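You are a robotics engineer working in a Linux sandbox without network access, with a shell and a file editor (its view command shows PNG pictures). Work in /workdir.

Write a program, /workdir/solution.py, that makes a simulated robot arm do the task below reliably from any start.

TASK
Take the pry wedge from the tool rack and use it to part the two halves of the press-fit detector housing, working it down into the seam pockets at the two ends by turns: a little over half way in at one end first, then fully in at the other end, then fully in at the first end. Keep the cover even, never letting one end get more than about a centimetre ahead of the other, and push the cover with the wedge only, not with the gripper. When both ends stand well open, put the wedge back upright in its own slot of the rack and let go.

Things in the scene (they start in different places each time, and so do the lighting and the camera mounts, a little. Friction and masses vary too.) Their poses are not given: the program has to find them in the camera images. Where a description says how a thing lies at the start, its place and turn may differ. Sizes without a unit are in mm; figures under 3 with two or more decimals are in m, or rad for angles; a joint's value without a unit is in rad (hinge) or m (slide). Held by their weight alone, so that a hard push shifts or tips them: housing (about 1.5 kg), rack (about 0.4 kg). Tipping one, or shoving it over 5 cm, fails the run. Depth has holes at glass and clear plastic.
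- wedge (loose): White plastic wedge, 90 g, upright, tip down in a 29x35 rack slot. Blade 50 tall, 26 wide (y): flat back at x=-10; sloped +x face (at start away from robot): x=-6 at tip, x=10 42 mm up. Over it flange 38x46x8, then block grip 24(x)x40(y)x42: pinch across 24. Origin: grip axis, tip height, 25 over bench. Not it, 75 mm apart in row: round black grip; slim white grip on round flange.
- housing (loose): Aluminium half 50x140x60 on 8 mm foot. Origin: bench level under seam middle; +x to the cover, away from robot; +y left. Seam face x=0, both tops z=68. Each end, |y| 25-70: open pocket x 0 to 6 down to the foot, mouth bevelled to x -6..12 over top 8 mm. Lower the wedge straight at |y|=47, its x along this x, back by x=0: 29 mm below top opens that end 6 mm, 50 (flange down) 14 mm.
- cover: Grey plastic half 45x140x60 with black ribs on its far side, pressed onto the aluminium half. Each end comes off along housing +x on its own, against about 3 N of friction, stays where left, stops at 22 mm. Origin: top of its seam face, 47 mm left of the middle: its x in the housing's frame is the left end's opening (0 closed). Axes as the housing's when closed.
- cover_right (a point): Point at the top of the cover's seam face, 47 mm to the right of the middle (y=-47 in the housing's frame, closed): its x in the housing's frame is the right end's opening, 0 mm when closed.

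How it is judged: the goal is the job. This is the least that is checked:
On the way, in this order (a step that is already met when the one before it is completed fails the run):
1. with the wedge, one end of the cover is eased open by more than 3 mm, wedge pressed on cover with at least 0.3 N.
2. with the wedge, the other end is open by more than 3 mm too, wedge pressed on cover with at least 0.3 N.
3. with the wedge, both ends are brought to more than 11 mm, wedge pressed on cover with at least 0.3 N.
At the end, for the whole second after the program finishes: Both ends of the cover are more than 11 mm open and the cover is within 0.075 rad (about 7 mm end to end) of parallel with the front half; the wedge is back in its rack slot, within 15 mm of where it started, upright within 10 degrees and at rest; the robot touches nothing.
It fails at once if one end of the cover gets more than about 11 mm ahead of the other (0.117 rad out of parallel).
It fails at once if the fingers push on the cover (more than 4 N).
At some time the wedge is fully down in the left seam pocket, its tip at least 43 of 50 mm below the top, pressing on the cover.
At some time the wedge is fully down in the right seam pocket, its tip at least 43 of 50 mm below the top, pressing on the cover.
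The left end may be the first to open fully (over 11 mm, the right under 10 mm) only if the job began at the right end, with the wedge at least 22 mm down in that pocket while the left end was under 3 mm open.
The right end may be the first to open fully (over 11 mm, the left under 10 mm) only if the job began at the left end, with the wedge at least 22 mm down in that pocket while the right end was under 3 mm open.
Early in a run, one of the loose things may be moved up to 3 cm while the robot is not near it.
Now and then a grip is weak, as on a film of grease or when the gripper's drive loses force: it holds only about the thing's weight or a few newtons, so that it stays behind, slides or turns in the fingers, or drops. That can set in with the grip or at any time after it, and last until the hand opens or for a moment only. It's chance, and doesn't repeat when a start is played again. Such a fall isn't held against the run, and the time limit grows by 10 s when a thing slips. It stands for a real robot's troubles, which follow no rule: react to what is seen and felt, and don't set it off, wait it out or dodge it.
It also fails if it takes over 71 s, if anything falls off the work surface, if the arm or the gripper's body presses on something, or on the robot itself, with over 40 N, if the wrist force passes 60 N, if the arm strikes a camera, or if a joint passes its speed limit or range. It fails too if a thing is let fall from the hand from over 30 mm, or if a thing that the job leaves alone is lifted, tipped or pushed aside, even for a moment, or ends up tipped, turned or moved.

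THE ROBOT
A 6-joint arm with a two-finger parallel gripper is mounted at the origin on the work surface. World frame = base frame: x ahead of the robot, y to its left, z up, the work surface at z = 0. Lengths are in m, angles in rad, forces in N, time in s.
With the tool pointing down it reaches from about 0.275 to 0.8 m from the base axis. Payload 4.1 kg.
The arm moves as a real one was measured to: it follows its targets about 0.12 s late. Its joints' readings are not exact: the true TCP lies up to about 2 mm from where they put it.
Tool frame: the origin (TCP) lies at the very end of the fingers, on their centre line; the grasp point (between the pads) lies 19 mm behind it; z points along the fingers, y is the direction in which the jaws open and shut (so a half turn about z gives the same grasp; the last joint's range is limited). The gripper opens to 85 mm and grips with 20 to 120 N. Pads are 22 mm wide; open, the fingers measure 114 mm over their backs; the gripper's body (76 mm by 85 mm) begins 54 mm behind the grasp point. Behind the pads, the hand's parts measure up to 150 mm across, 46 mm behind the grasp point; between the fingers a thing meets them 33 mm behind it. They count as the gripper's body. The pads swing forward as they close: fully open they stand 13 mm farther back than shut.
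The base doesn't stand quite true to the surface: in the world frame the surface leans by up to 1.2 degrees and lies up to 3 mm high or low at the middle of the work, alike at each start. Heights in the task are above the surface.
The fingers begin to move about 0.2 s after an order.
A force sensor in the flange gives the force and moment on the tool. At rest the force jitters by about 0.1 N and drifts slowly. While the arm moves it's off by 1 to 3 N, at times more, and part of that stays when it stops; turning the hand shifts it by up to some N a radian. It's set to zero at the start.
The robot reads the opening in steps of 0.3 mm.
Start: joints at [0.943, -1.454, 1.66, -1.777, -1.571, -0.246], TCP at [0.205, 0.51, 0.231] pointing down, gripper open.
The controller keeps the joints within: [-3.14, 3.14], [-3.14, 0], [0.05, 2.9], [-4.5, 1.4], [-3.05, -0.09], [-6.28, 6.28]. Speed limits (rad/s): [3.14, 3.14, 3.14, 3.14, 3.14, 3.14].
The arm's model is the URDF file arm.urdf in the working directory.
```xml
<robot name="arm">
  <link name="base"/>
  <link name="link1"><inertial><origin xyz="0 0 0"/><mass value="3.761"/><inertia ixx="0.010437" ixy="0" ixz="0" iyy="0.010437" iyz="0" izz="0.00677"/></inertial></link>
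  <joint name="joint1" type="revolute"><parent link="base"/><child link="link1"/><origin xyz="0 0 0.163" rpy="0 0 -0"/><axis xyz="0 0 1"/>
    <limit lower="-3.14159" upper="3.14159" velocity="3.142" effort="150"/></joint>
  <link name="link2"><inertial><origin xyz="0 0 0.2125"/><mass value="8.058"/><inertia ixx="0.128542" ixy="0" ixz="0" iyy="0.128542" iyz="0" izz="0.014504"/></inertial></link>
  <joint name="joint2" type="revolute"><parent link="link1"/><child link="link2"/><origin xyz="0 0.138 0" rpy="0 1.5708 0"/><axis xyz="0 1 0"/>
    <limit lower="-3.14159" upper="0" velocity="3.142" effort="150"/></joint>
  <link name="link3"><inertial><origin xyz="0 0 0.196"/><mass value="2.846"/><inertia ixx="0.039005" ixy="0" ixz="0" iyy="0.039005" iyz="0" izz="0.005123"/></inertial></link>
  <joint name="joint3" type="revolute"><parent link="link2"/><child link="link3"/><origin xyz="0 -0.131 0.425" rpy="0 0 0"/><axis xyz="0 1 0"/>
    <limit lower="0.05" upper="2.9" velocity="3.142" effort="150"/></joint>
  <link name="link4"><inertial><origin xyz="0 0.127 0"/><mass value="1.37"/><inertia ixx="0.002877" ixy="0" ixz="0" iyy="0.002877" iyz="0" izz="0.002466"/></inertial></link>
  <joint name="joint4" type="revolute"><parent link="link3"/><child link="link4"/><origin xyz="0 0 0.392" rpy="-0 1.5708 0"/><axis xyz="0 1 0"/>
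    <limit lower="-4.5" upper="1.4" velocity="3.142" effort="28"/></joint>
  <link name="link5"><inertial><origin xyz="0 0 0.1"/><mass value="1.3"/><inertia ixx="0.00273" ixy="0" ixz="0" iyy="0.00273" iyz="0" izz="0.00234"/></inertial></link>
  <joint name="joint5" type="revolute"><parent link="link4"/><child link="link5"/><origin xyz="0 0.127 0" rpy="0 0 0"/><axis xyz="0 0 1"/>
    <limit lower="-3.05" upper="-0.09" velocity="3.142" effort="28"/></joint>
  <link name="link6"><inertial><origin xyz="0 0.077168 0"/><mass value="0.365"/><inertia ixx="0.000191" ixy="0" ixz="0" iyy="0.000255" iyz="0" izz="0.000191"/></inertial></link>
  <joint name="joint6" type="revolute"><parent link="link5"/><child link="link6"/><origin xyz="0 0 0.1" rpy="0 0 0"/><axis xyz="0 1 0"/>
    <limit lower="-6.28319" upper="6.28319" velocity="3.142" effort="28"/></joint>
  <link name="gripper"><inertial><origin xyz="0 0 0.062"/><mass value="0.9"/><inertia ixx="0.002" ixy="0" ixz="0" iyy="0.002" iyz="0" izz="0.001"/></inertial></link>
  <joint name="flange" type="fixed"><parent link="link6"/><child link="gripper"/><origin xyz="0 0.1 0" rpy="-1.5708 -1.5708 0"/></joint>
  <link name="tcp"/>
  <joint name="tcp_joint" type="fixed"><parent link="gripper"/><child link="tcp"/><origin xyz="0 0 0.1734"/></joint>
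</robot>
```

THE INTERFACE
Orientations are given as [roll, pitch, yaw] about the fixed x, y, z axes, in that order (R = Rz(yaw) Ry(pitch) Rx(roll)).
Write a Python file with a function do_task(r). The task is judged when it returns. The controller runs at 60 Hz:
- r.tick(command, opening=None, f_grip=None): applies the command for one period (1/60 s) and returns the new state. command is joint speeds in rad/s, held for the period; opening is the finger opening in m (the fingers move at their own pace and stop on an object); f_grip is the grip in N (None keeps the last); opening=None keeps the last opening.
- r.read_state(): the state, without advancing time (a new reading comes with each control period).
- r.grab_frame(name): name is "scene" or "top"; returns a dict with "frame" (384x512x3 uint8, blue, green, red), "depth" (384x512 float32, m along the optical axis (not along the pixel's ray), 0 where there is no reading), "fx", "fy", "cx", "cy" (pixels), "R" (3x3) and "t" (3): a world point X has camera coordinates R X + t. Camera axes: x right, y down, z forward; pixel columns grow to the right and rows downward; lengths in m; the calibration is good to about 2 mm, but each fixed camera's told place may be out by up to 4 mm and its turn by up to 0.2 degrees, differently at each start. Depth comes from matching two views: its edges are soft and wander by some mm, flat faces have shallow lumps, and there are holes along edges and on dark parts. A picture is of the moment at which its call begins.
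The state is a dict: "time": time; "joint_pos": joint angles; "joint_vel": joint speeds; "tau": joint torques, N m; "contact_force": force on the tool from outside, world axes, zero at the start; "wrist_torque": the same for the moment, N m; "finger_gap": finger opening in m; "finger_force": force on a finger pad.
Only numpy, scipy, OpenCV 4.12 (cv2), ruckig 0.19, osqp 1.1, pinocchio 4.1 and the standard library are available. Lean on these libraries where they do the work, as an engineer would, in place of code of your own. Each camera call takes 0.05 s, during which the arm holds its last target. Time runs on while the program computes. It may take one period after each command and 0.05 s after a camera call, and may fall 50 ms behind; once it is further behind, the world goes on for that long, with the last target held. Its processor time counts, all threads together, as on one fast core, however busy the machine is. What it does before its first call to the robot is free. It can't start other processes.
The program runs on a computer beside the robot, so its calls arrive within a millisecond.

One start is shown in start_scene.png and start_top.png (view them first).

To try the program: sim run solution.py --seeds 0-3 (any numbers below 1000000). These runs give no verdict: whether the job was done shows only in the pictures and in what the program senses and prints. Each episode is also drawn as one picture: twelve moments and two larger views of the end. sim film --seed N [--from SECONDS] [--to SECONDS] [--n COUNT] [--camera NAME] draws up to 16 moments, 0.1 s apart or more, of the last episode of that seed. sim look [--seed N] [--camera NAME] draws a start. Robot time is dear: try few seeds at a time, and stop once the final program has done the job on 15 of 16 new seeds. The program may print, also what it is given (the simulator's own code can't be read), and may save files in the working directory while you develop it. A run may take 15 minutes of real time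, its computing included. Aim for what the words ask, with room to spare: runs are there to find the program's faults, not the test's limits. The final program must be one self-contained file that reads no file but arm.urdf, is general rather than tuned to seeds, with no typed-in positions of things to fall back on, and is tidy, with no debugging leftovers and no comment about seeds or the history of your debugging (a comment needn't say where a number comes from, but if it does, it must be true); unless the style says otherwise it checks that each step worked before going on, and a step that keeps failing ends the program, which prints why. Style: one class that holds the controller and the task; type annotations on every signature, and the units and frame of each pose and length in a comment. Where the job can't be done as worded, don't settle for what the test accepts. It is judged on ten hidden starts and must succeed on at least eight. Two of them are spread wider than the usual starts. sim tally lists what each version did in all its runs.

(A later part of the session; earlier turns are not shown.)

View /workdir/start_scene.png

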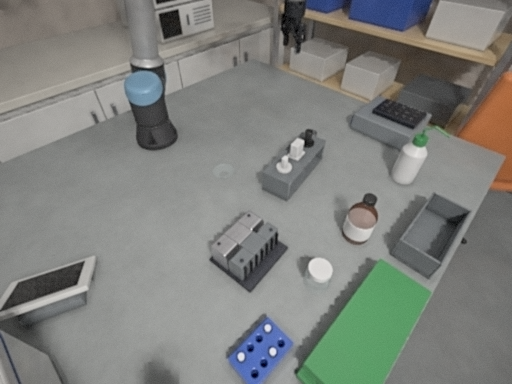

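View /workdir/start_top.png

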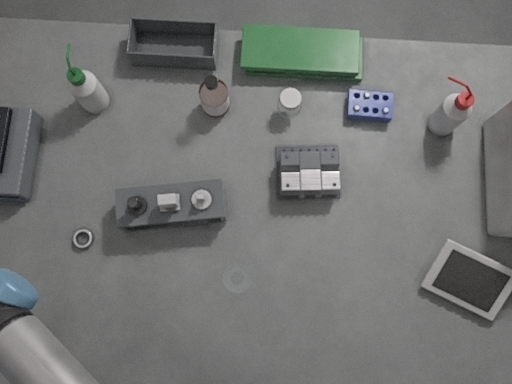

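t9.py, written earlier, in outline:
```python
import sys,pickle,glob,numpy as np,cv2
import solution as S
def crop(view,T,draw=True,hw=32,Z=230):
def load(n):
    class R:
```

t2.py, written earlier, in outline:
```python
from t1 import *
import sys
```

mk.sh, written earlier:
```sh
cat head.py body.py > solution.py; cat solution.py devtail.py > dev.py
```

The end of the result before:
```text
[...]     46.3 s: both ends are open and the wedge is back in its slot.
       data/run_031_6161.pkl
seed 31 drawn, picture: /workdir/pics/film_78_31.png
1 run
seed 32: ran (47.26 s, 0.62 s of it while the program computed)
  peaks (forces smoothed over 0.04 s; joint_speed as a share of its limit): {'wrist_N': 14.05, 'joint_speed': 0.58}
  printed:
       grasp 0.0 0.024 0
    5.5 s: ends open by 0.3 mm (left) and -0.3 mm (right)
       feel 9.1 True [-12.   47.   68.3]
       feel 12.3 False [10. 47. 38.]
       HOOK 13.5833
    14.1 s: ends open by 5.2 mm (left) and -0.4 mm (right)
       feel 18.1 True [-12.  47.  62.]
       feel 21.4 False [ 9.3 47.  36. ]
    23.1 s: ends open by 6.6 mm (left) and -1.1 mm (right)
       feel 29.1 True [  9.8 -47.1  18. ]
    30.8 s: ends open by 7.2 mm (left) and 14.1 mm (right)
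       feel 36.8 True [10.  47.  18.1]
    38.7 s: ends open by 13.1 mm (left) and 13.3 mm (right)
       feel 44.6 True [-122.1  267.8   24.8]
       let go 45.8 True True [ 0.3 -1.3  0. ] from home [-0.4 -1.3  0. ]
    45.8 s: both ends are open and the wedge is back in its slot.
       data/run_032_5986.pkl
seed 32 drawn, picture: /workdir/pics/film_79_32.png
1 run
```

```bash
cd /workdir; sh mk.sh; md5sum solution.py; sim run solution.py --seeds 200-207 | grep -v drawn
```

```text
b172195492685ba7f4c645a2d9eca64b  solution.py
seed 200: ran (40.0 s, 0.53 s of it while the program computed)
  peaks (forces smoothed over 0.04 s; joint_speed as a share of its limit): {'wrist_N': 15.75, 'joint_speed': 0.51}
  printed:
    4.6 s: ends open by -0.1 mm (left) and 0.1 mm (right)
    15.2 s: ends open by 7.2 mm (left) and 0.2 mm (right)
    23.1 s: ends open by 7.1 mm (left) and 15.0 mm (right)
    31.0 s: ends open by 15.3 mm (left) and 14.8 mm (right)
    38.6 s: both ends are open and the wedge is back in its slot.
seed 201: ran (38.6 s, 0.52 s of it while the program computed)
  peaks (forces smoothed over 0.04 s; joint_speed as a share of its limit): {'wrist_N': 16.18, 'joint_speed': 0.47}
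  printed:
    4.5 s: ends open by 0.3 mm (left) and -0.3 mm (right)
    14.4 s: ends open by 6.1 mm (left) and -0.6 mm (right)
    22.5 s: ends open by 5.8 mm (left) and 13.4 mm (right)
    30.2 s: ends open by 13.2 mm (left) and 13.4 mm (right)
    37.2 s: both ends are open and the wedge is back in its slot.
seed 202: ran (39.93 s, 0.53 s of it while the program computed)
  peaks (forces smoothed over 0.04 s; joint_speed as a share of its limit): {'wrist_N': 18.5, 'joint_speed': 0.59}
  printed:
    4.5 s: ends open by 0.1 mm (left) and -0.1 mm (right)
    15.4 s: ends open by 6.2 mm (left) and -0.3 mm (right)
    23.2 s: ends open by 6.2 mm (left) and 14.6 mm (right)
    30.9 s: ends open by 13.9 mm (left) and 14.4 mm (right)
    38.5 s: both ends are open and the wedge is back in its slot.
seed 203: ran (39.0 s, 0.45 s of it while the program computed)
  peaks (forces smoothed over 0.04 s; joint_speed as a share of its limit): {'wrist_N': 16.48, 'joint_speed': 0.51}
  printed:
    4.2 s: ends open by 0.2 mm (left) and -0.2 mm (right)
    14.4 s: ends open by 5.9 mm (left) and -0.4 mm (right)
    22.7 s: ends open by 5.9 mm (left) and 14.3 mm (right)
    30.4 s: ends open by 13.1 mm (left) and 13.4 mm (right)
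    37.6 s: both ends are open and the wedge is back in its slot.
seed 204: ran (41.63 s, 0.49 s of it while the program computed)
  peaks (forces smoothed over 0.04 s; joint_speed as a share of its limit): {'wrist_N': 17.58, 'joint_speed': 0.57}
  printed:
    4.5 s: ends open by -0.2 mm (left) and 0.2 mm (right)
    16.6 s: ends open by 6.4 mm (left) and -0.2 mm (right)
    24.6 s: ends open by 6.3 mm (left) and 14.5 mm (right)
    32.5 s: ends open by 13.8 mm (left) and 14.7 mm (right)
    40.2 s: both ends are open and the wedge is back in its slot.
seed 205: ran (36.97 s, 0.47 s of it while the program computed)
  peaks (forces smoothed over 0.04 s; joint_speed as a share of its limit): {'wrist_N': 26.43, 'joint_speed': 0.62}
  printed:
    4.1 s: ends open by 0.0 mm (left) and -0.0 mm (right)
    13.6 s: ends open by 6.2 mm (left) and -0.4 mm (right)
    21.6 s: ends open by 5.9 mm (left) and 14.3 mm (right)
    29.4 s: ends open by 13.7 mm (left) and 14.3 mm (right)
    35.6 s: both ends are open and the wedge is back in its slot.
seed 206: ran (39.8 s, 0.48 s of it while the program computed)
  peaks (forces smoothed over 0.04 s; joint_speed as a share of its limit): {'wrist_N': 14.59, 'joint_speed': 0.51}
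  printed:
    4.6 s: ends open by 0.3 mm (left) and -0.3 mm (right)
    15.0 s: ends open by 5.9 mm (left) and -0.5 mm (right)
    22.9 s: ends open by 6.2 mm (left) and 14.2 mm (right)
    30.7 s: ends open by 13.5 mm (left) and 14.7 mm (right)
    38.4 s: both ends are open and the wedge is back in its slot.
seed 207: ran (40.07 s, 0.45 s of it while the program computed)
  peaks (forces smoothed over 0.04 s; joint_speed as a share of its limit): {'wrist_N': 15.15, 'joint_speed': 0.53}
  printed:
    4.4 s: ends open by 0.0 mm (left) and -0.0 mm (right)
    15.0 s: ends open by 6.0 mm (left) and 0.1 mm (right)
    22.9 s: ends open by 5.8 mm (left) and 14.1 mm (right)
    31.0 s: ends open by 13.1 mm (left) and 14.3 mm (right)
    38.7 s: both ends are open and the wedge is back in its slot.
8 run
```

```bash
cd /workdir; sim run solution.py --seeds 208-215; ls pics/*_205.png
```

```text
seed 208: ran (40.06 s, 0.53 s of it while the program computed)
  peaks (forces smoothed over 0.04 s; joint_speed as a share of its limit): {'wrist_N': 13.24, 'joint_speed': 0.52}
  printed:
    4.5 s: ends open by -0.0 mm (left) and 0.0 mm (right)
    15.2 s: ends open by 6.1 mm (left) and 0.1 mm (right)
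    23.4 s: ends open by 6.0 mm (left) and 14.3 mm (right)
    31.4 s: ends open by 13.9 mm (left) and 14.6 mm (right)
    38.7 s: both ends are open and the wedge is back in its slot.
seed 209: ran (37.89 s, 0.57 s of it while the program computed)
  peaks (forces smoothed over 0.04 s; joint_speed as a share of its limit): {'wrist_N': 19.75, 'joint_speed': 0.48}
  printed:
    3.9 s: ends open by -0.2 mm (left) and 0.2 mm (right)
    13.9 s: ends open by 5.8 mm (left) and -0.9 mm (right)
    22.1 s: ends open by 5.5 mm (left) and 13.7 mm (right)
    30.1 s: ends open by 12.8 mm (left) and 13.6 mm (right)
    36.5 s: both ends are open and the wedge is back in its slot.
seed 210: ran (38.2 s, 0.57 s of it while the program computed)
  peaks (forces smoothed over 0.04 s; joint_speed as a share of its limit): {'wrist_N': 19.61, 'joint_speed': 0.51}
  printed:
    3.7 s: ends open by 0.2 mm (left) and -0.2 mm (right)
    13.9 s: ends open by 6.2 mm (left) and 0.2 mm (right)
    21.8 s: ends open by 6.0 mm (left) and 14.2 mm (right)
    29.5 s: ends open by 13.9 mm (left) and 14.4 mm (right)
    36.8 s: both ends are open and the wedge is back in its slot.
seed 211: ran (37.26 s, 0.51 s of it while the program computed)
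  peaks (forces smoothed over 0.04 s; joint_speed as a share of its limit): {'wrist_N': 16.95, 'joint_speed': 0.5}
  printed:
    4.3 s: ends open by -0.1 mm (left) and 0.1 mm (right)
    13.5 s: ends open by 7.0 mm (left) and -0.5 mm (right)
    21.7 s: ends open by 6.4 mm (left) and 13.8 mm (right)
    29.5 s: ends open by 13.4 mm (left) and 13.7 mm (right)
    35.9 s: both ends are open and the wedge is back in its slot.
seed 212: ran (36.83 s, 0.49 s of it while the program computed)
  peaks (forces smoothed over 0.04 s; joint_speed as a share of its limit): {'wrist_N': 17.62, 'joint_speed': 0.51}
  printed:
    4.0 s: ends open by 0.2 mm (left) and -0.2 mm (right)
    13.4 s: ends open by 6.5 mm (left) and -0.6 mm (right)
    21.1 s: ends open by 7.0 mm (left) and 14.9 mm (right)
    28.8 s: ends open by 14.2 mm (left) and 15.2 mm (right)
    35.4 s: both ends are open and the wedge is back in its slot.
seed 213: ran (39.34 s, 0.56 s of it while the program computed)
  peaks (forces smoothed over 0.04 s; joint_speed as a share of its limit): {'wrist_N': 15.63, 'joint_speed': 0.39}
  printed:
    3.9 s: ends open by -0.1 mm (left) and 0.1 mm (right)
    14.4 s: ends open by 6.2 mm (left) and 0.2 mm (right)
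    22.8 s: ends open by 6.1 mm (left) and 13.8 mm (right)
    31.0 s: ends open by 13.4 mm (left) and 13.9 mm (right)
    37.9 s: both ends are open and the wedge is back in its slot.
seed 214: ran (39.4 s, 0.45 s of it while the program computed)
  peaks (forces smoothed over 0.04 s; joint_speed as a share of its limit): {'wrist_N': 15.16, 'joint_speed': 0.47}
  printed:
    4.5 s: ends open by 0.2 mm (left) and -0.2 mm (right)
    14.6 s: ends open by 6.8 mm (left) and -0.5 mm (right)
    22.7 s: ends open by 6.5 mm (left) and 13.9 mm (right)
    31.0 s: ends open by 13.9 mm (left) and 13.8 mm (right)
    38.0 s: both ends are open and the wedge is back in its slot.
seed 215: ran (39.39 s, 0.47 s of it while the program computed)
  peaks (forces smoothed over 0.04 s; joint_speed as a share of its limit): {'wrist_N': 14.92, 'joint_speed': 0.51}
  printed:
    4.5 s: ends open by -0.3 mm (left) and 0.3 mm (right)
    14.8 s: ends open by 7.1 mm (left) and 0.0 mm (right)
    22.7 s: ends open by 6.9 mm (left) and 14.7 mm (right)
    30.6 s: ends open by 13.9 mm (left) and 14.3 mm (right)
    38.0 s: both ends are open and the wedge is back in its slot.
seed 208 drawn, picture: /workdir/pics/film_95_208.png
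seed 209 drawn, picture: /workdir/pics/film_95_209.png
seed 210 drawn, picture: /workdir/pics/film_95_210.png
seed 211 drawn, picture: /workdir/pics/film_95_211.png
seed 212 drawn, picture: /workdir/pics/film_95_212.png
seed 213 drawn, picture: /workdir/pics/film_95_213.png
seed 214 drawn, picture: /workdir/pics/film_95_214.png
seed 215 drawn, picture: /workdir/pics/film_95_215.png
8 run
pics/film_87_205.png
```

```bash
cd /workdir; python3 - <<'E'
import cv2,glob,numpy as np
ims=[cv2.imread(sorted(glob.glob(f'pics/film_*_{s}.png'))[-1]) for s in range(200,216)]
c=[i[675+60:675+400,600+100:600+580] for i in ims]
cv2.imwrite('H.png',np.vstack([np.hstack(c[k:k+4]) for k in range(0,16,4)]))
E
sim tally | tail -15
```

View /workdir/H.png

View /workdir/pics/film_87_205.png

```text
versions 1-13: 37 runs
version 14, dev_overrack.py: 1 runs, on seeds 18; peak wrist force 16 N, highest fall 109 mm, largest shift of a thing to be left alone 7 mm
version 15, dev_slide.py: 1 runs, on seeds 19; peak wrist force 23 N, highest fall 0 mm, largest shift of a thing to be left alone 0 mm
version 16, dev_full.py: 1 runs, on seeds 20; peak wrist force 17 N, highest fall 1 mm, largest shift of a thing to be left alone 2 mm
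version 17, dev_rack.py: 1 runs, on seeds 21; peak wrist force 19 N, highest fall 26 mm, largest shift of a thing to be left alone 2 mm
version 18, dev_seam.py: 1 runs, on seeds 22; peak wrist force 17 N, highest fall 0 mm, largest shift of a thing to be left alone 0 mm
version 19, dev_seam.py: 1 runs, on seeds 22; peak wrist force 17 N, highest fall 0 mm, largest shift of a thing to be left alone 0 mm
version 20, surv.py: 30 runs, on seeds 100-129; peak wrist force 0 N, highest fall 0 mm, largest shift of a thing to be left alone 0 mm
version 21, dev.py: 3 runs, on seeds 105,109,122; peak wrist force 22 N, highest fall 0 mm, largest shift of a thing to be left alone 4 mm
version 22, dev_down.py: 1 runs, on seeds 30; peak wrist force 18 N, highest fall 0 mm, largest shift of a thing to be left alone 2 mm
version 23, dev_turn.py: 1 runs, on seeds 31; peak wrist force 17 N, highest fall 0 mm, largest shift of a thing to be left alone 3 mm
version 24, dev_up.py: 1 runs, on seeds 32; peak wrist force 14 N, highest fall 0 mm, largest shift of a thing to be left alone 0 mm
version 25, solution.py as it stands: 16 runs, on seeds 200-215; peak wrist force 26 N, highest fall 0 mm, largest shift of a thing to be left alone 4 mm
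```

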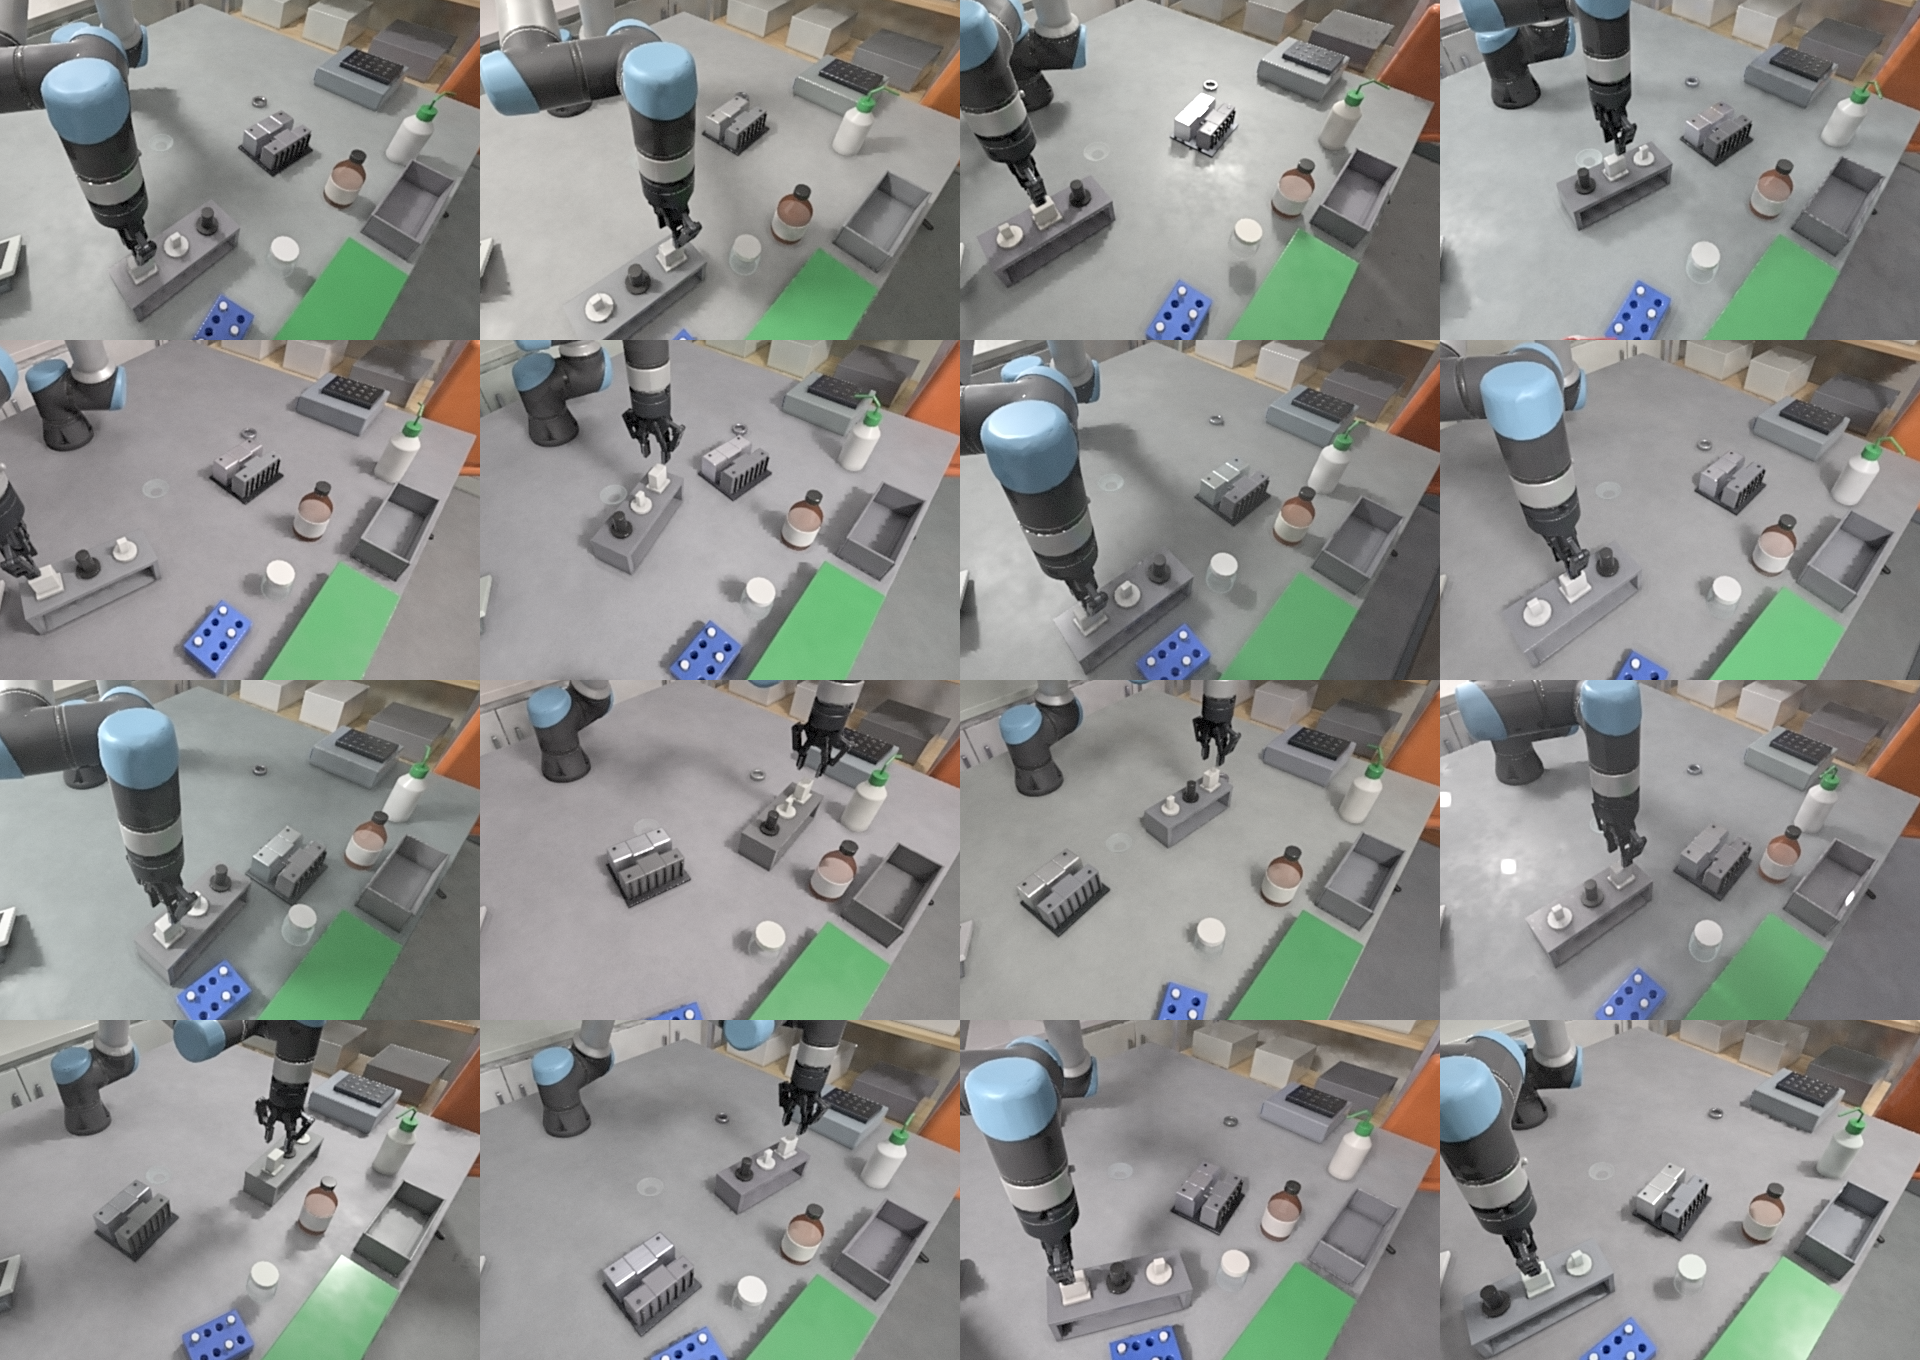

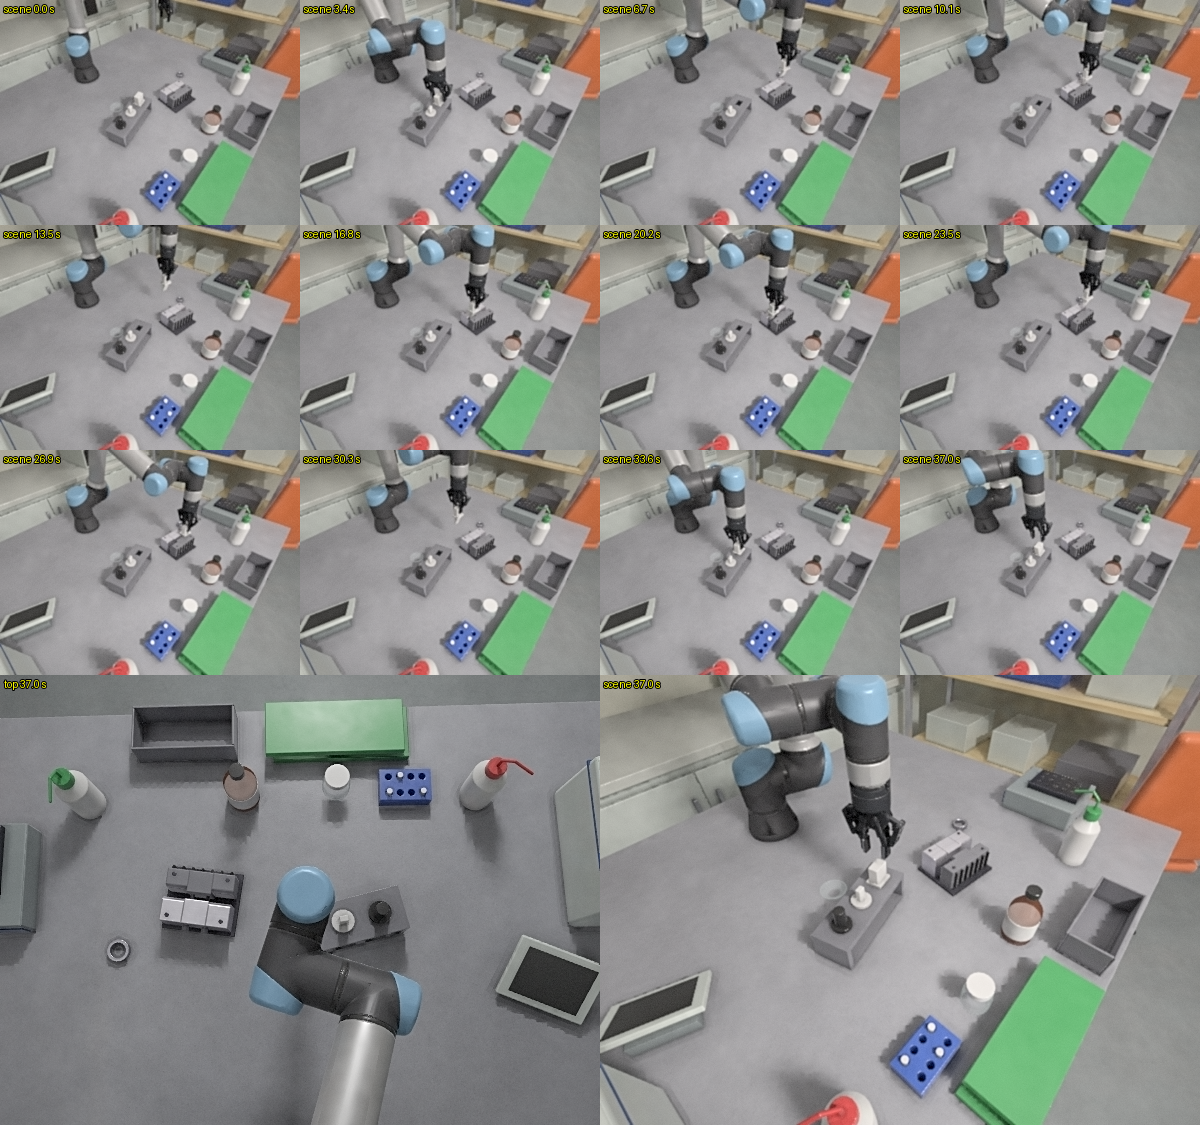

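```bash
cd /workdir; cat > t16.py <<'E'
from t9 import *
np.set_printoptions(precision=1,suppress=True,linewidth=170)
def patch(v,R,y,z,dx,dy):
    X,Y=np.meshgrid(np.arange(-.03,.03,.001)+dx,np.arange(-.03,.03,.001)+y+dy,indexing='ij')
    a=S.sample(v['grey'],S.project(v,S.carry(R,np.dstack([X,Y,X*0+z])))[0]);a=cv2.GaussianBlur(a,(0,0),1)-cv2.GaussianBlur(a,(0,0),5);return a/np.linalg.norm(a)
for n in sys.argv[1:]:
    a=load(n);ys=[y for y in(-.075,0,.075) if abs(y-a.slot[1,3])>.03];print(n,'seam',round(a.seam*1e3,1),'sloty',round(a.slot[1,3]*1e3))
    g=np.mgrid[-.008:.0081:.0005,-.005:.0051:.0005].reshape(2,-1).T;out=[]
    for p in a.pics[1:]:
        r=[]
        for y in ys:
            ref=patch(a.pics[0][1][1],a.rack,y,.085,0,0);sc=[(ref*patch(p[1][1],a.rack,y,.085,*d)).sum() for d in g];r.append(str(g[np.argmax(sc)]*1e3) if max(sc)>.75 else '-')
        out.append('%.0f:'%p[0]+''.join(r))
    print('  ',' '.join(out))
E
python3 t16.py 027 028 029 030 031 032 021 023 024 007
```

```text
027 seam -0.6 sloty -75
   5:-[0. 0.] 9:-[0. 0.] 16:-[0. 0.] 17:-[0. 0.] 24:-[0. 0.] 25:-[0. 0.] 32:-[0. 0.] 33:-[0. 0.] 40:-[0. 0.] 43:-[0. 0.] 48:-[0. 0.]
028 seam 0.8 sloty 1
   4:[0. 0.]- 8:[0. 0.][0. 0.] 14:[0. 0.][0. 0.] 16:[0. 0.][0. 0.] 22:[0. 0.][0. 0.] 23:[0. 0.][0. 0.] 30:[0. 0.][0. 0.] 32:[0. 0.][0. 0.] 37:[0. 0.][1. 0.]
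029 seam -0.8 sloty -78
   4:-- 6:-- 7:-- 9:-- 16:-- 17:-- 24:-- 25:-- 32:-- 33:-- 38:[ 1.  -1.5]-
030 seam 1.1 sloty -1
   5:[0. 0.][0.5 0. ] 8:[0. 0.][0.5 0. ] 15:[0. 0.][0. 0.] 16:[0. 0.][0. 0.] 18:[0. 0.][0. 0.] 22:[0. 0.][ 0.  -0.5] 23:[0. 0.][ 0.  -0.5] 28:[0. 0.][ 0.5 -0.5] 34:[0. 0.][ 0.5 -0.5] 35:[0. 0.][ 0.5 -0.5] 42:[0. 0.][ 0.5 -0.5] 44:[0. 0.][0. 0.] 49:[0. 0.][0.5 0. ]
031 seam -3.6 sloty -79
   6:[ 0.  -0.5][-0.5 -0.5] 7:[-0.5 -1. ][-0.5 -1. ] 14:[ 0.  -0.5][-0.5 -0.5] 16:[-1.  -0.5][-0.5 -0.5] 22:[-1.  -0.5][ 0.  -0.5] 24:[-1.  -0.5][-0.5 -1. ] 25:[-0.5  0. ][-0.5 -0.5] 29:[ 2.  -1.5][0. 0.] 30:[1. 0.][0.5 0.5] 34:[-1.  -0.5][-0.5 -1. ] 41:[ 0.  -0.5][-0.5 -0.5] 42:[-1.  0.][-0.5  0. ] 46:-[0.5 0.5]
032 seam -0.0 sloty -2
   6:[0. 0.][0. 0.] 7:-[0.  0.5] 14:[0. 0.][0. 0.] 16:-[0. 0.] 23:[0. 0.][0. 0.] 24:[0. 0.][0. 0.] 31:[0. 0.][0. 0.] 32:-[0. 0.] 39:[0. 0.][0. 0.] 41:[0.  0.5][0. 0.] 46:[0.  0.5][0.5 0. ]
021 seam -1.1 sloty 75
   4:[0.  0.5][0. 0.] 8:[0. 1.][0. 0.] 15:[8. 0.]- 20:[7.5 0.5]- 22:[7.5 0.5]- 24:[7.5 0.5]- 27:[7.5 1. ]- 34:[7.5 1. ]- 35:[7.5 1. ]- 43:[7.5 1. ]- 44:[7.5 1. ]- 50:[7.5 1. ]- 52:[7.5 0. ]- 57:[7.5 0. ]-
023 seam -2.2 sloty -1
   4:[0. 0.]- 7:[0. 0.]- 14:[ 0.5 -0.5]- 16:[0.  0.5]- 24:[ 0.5 -1. ]- 28:[0. 0.]- 30:[0.  0.5]- 36:[ 0.5 -0.5]- 38:[0. 0.]- 43:[0. 0.][ 1.5 -0.5]
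024 seam 0.8 sloty -73
   5:[0. 0.][0. 0.] 8:[0. 0.][0. 0.] 10:[0. 0.][0. 0.] 15:[0. 0.][0. 0.] 22:[0. 0.][0. 0.] 23:[0. 0.][0. 0.] 30:[0. 0.][0. 0.] 31:[0. 0.][0.5 0. ] 38:[0. 0.][0. 0.] 41:[0. 0.][0. 0.] 45:[0. 0.][0. 0.]
007 seam -3.4 sloty 77
   4:[0. 0.][0. 0.] 7:[0. 0.][0. 0.] 15:[0. 0.][0. 0.] 16:[0.  0.5][0. 0.] 23:[0. 0.][0. 0.] 24:[0.  0.5][0. 0.] 32:[0. 0.][0. 0.] 34:[0. 0.][0. 0.] 40:[0. 0.][0. 0.]
```

```bash
cd /workdir; cat > t17.py <<'E'
from t9 import *
np.set_printoptions(precision=1,suppress=True,linewidth=170)
rows=[]
for n,s in(('027',105),('028',122),('029',109)):
    a=load(n);d=pickle.load(open(f'data/s{s}.pkl','rb'));row=[]
    for c,k in(('top',0),('scene',1)):
        g0=S.make_view(d['f'][0][c],a.camera_bench[c])['grey']
        for p in(a.pics[3],a.pics[-1]):
            row.append(np.clip(128+3*(p[1][k]['grey']-g0),0,255).astype(np.uint8))
    rows.append(np.hstack(row))
cv2.imwrite('H.png',np.vstack(rows))
E
python3 t17.py; sim tally --help; sim tally | head -5
```

View /workdir/H.png

```text
usage: sim tally [-h] [program]

positional arguments:
  program

options:
  -h, --help  show this help message and exit
versions 1-13: 37 runs
version 14, dev_overrack.py: 1 runs, on seeds 18; peak wrist force 16 N, highest fall 109 mm, largest shift of a thing to be left alone 7 mm
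version 15, dev_slide.py: 1 runs, on seeds 19; peak wrist force 23 N, highest fall 0 mm, largest shift of a thing to be left alone 0 mm
version 16, dev_full.py: 1 runs, on seeds 20; peak wrist force 17 N, highest fall 1 mm, largest shift of a thing to be left alone 2 mm
version 17, dev_rack.py: 1 runs, on seeds 21; peak wrist force 19 N, highest fall 26 mm, largest shift of a thing to be left alone 2 mm
```

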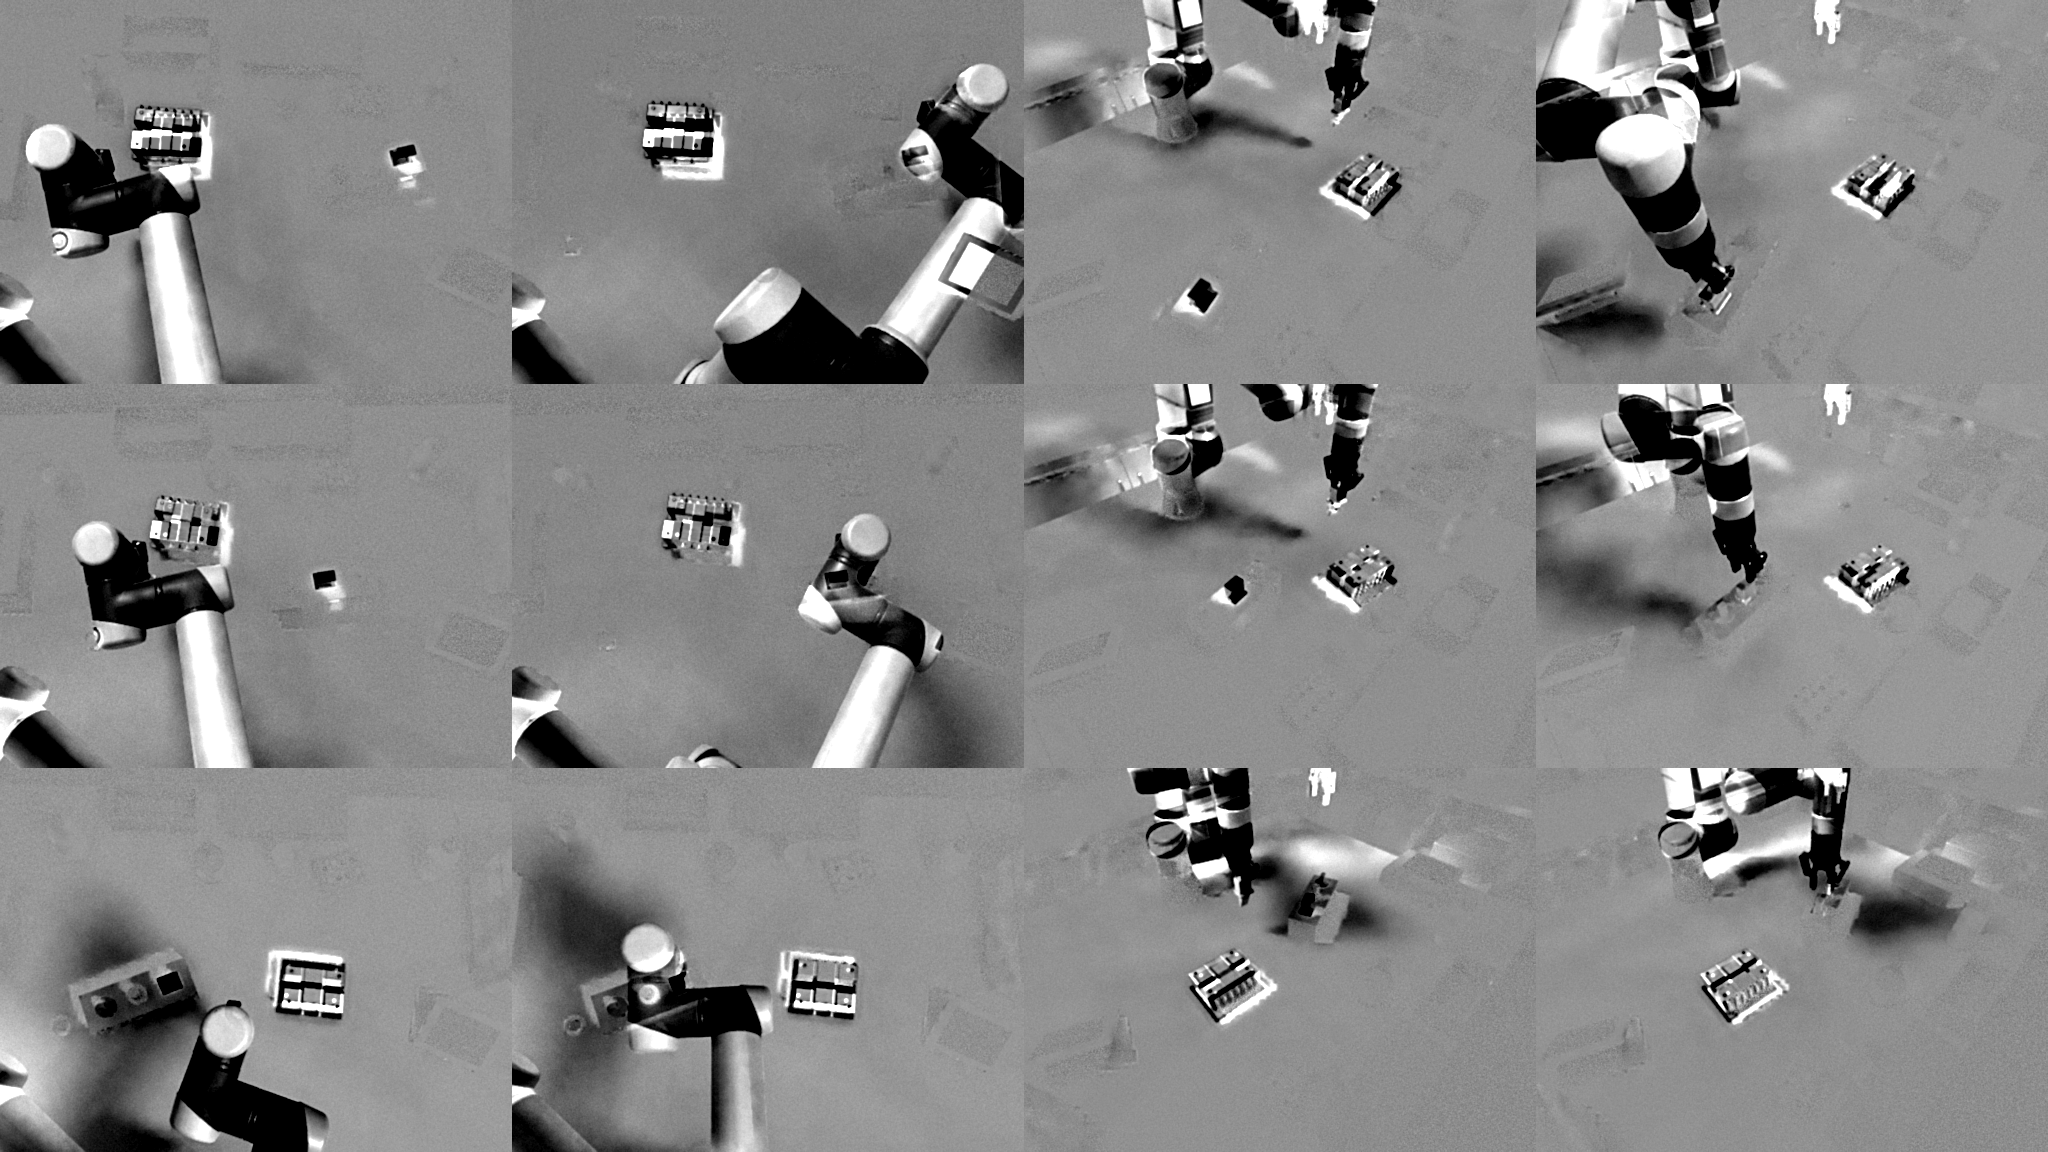

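```bash
cd /workdir; cat > t18.py <<'E'
from t9 import *
from t2 import plot
rows=[]
for n in('027','031','023'):
    a=load(n);X,Y=np.meshgrid(np.arange(.07,-.09,-.0007),np.arange(.15,-.15,-.0007),indexing='ij')
    f=lambda p:S.sample(p[1][1]['grey'],S.project(p[1][1],S.carry(a.rack,np.dstack([X,Y,X*0+.075])))[0],2)
    A,B,C=f(a.pics[0]),f(a.pics[-2]),f(a.pics[-1])
    rows.append(np.hstack([A,C,128+4*(B-A),128+4*(C-B)]).clip(0,255).astype(np.uint8))
cv2.imwrite('H.png',np.vstack(rows));ims=[]
for n in('027','031','023','032'):
    a=load(n);L=a.log[-330:];t=np.array([l[0]['time'] for l in L]);F=np.array([l[0]['contact_force'] for l in L])@a.rack[:3,:3]
    P=np.array([(np.linalg.inv(a.rack@a.slot)@l[1])[:3,3] for l in L])*1e3
    ims.append(np.hstack([plot([('f',t,F)],W=900,H=220),plot([('xy',t,P[:,:2].clip(-5,5))],W=800,H=220)]))
cv2.imwrite('P.png',np.vstack(ims))
E
python3 t18.py
```

View /workdir/H.png

View /workdir/P.png

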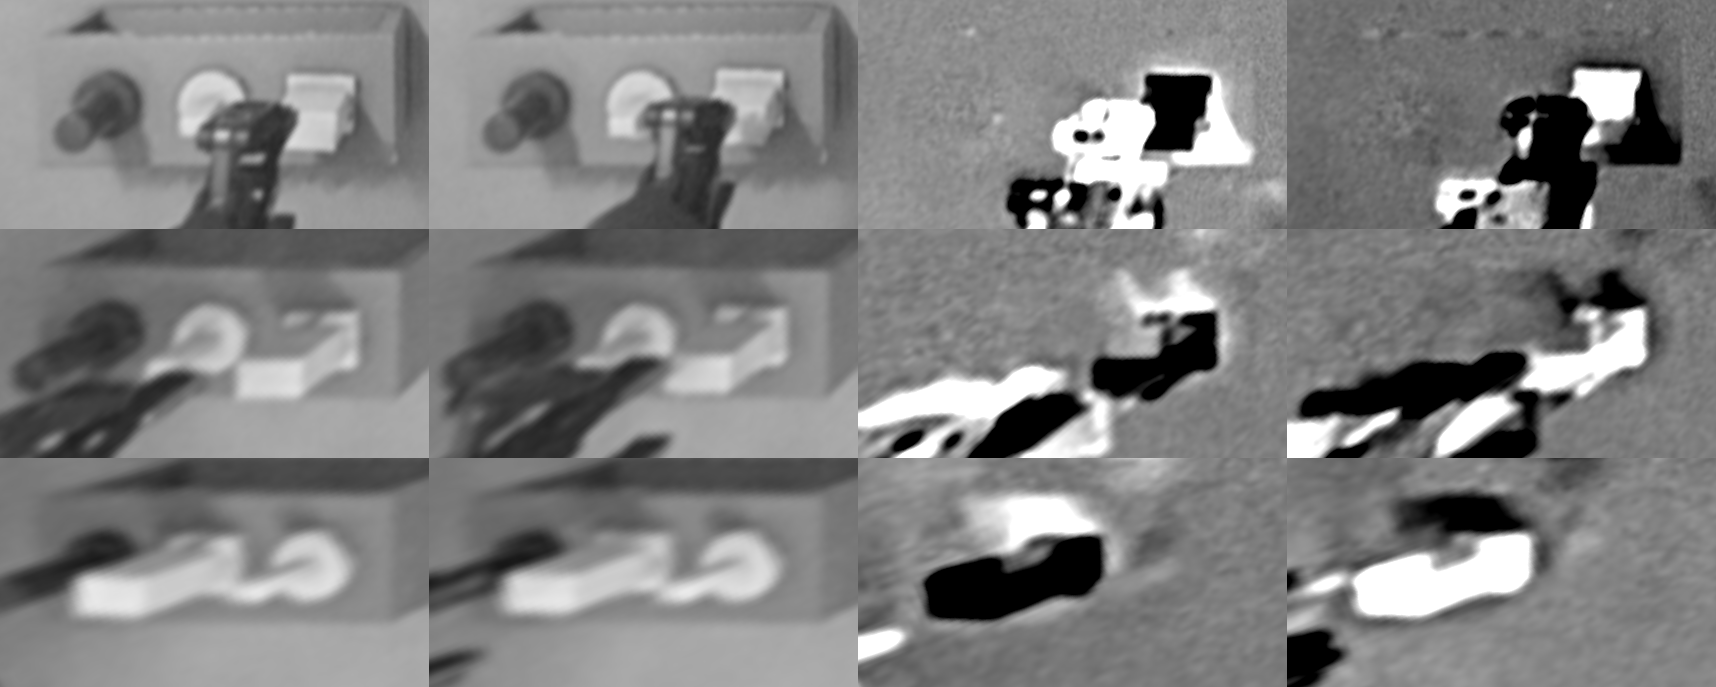

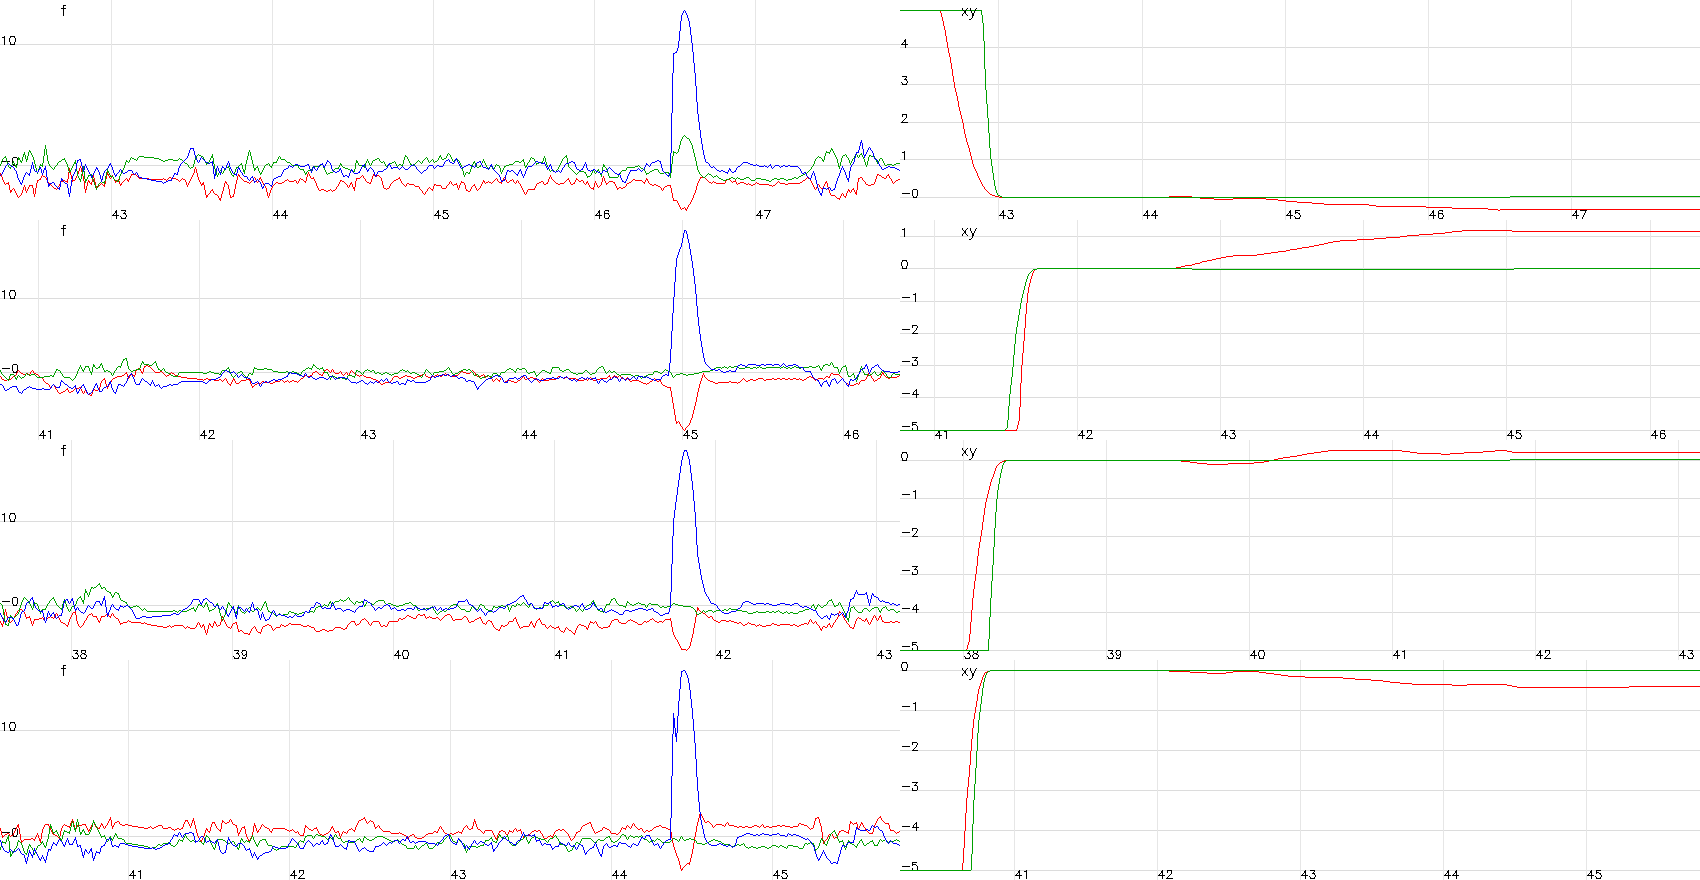

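```bash
cd /workdir; mkdir -p /tmp/scratch; for f in *; do case $f in solution.py|arm.urdf|start_*.png|pics) ;; *) mv "$f" /tmp/scratch/;; esac; done; ls; md5sum solution.py; grep -nE "open\(|pickle|seed|debug" solution.py; sim tally | tail -1
```

```text
arm.urdf
pics
solution.py
start_scene.png
start_top.png
b172195492685ba7f4c645a2d9eca64b  solution.py
version 25, solution.py as it stands: 16 runs, on seeds 200-215; peak wrist force 26 N, highest fall 0 mm, largest shift of a thing to be left alone 4 mm
```

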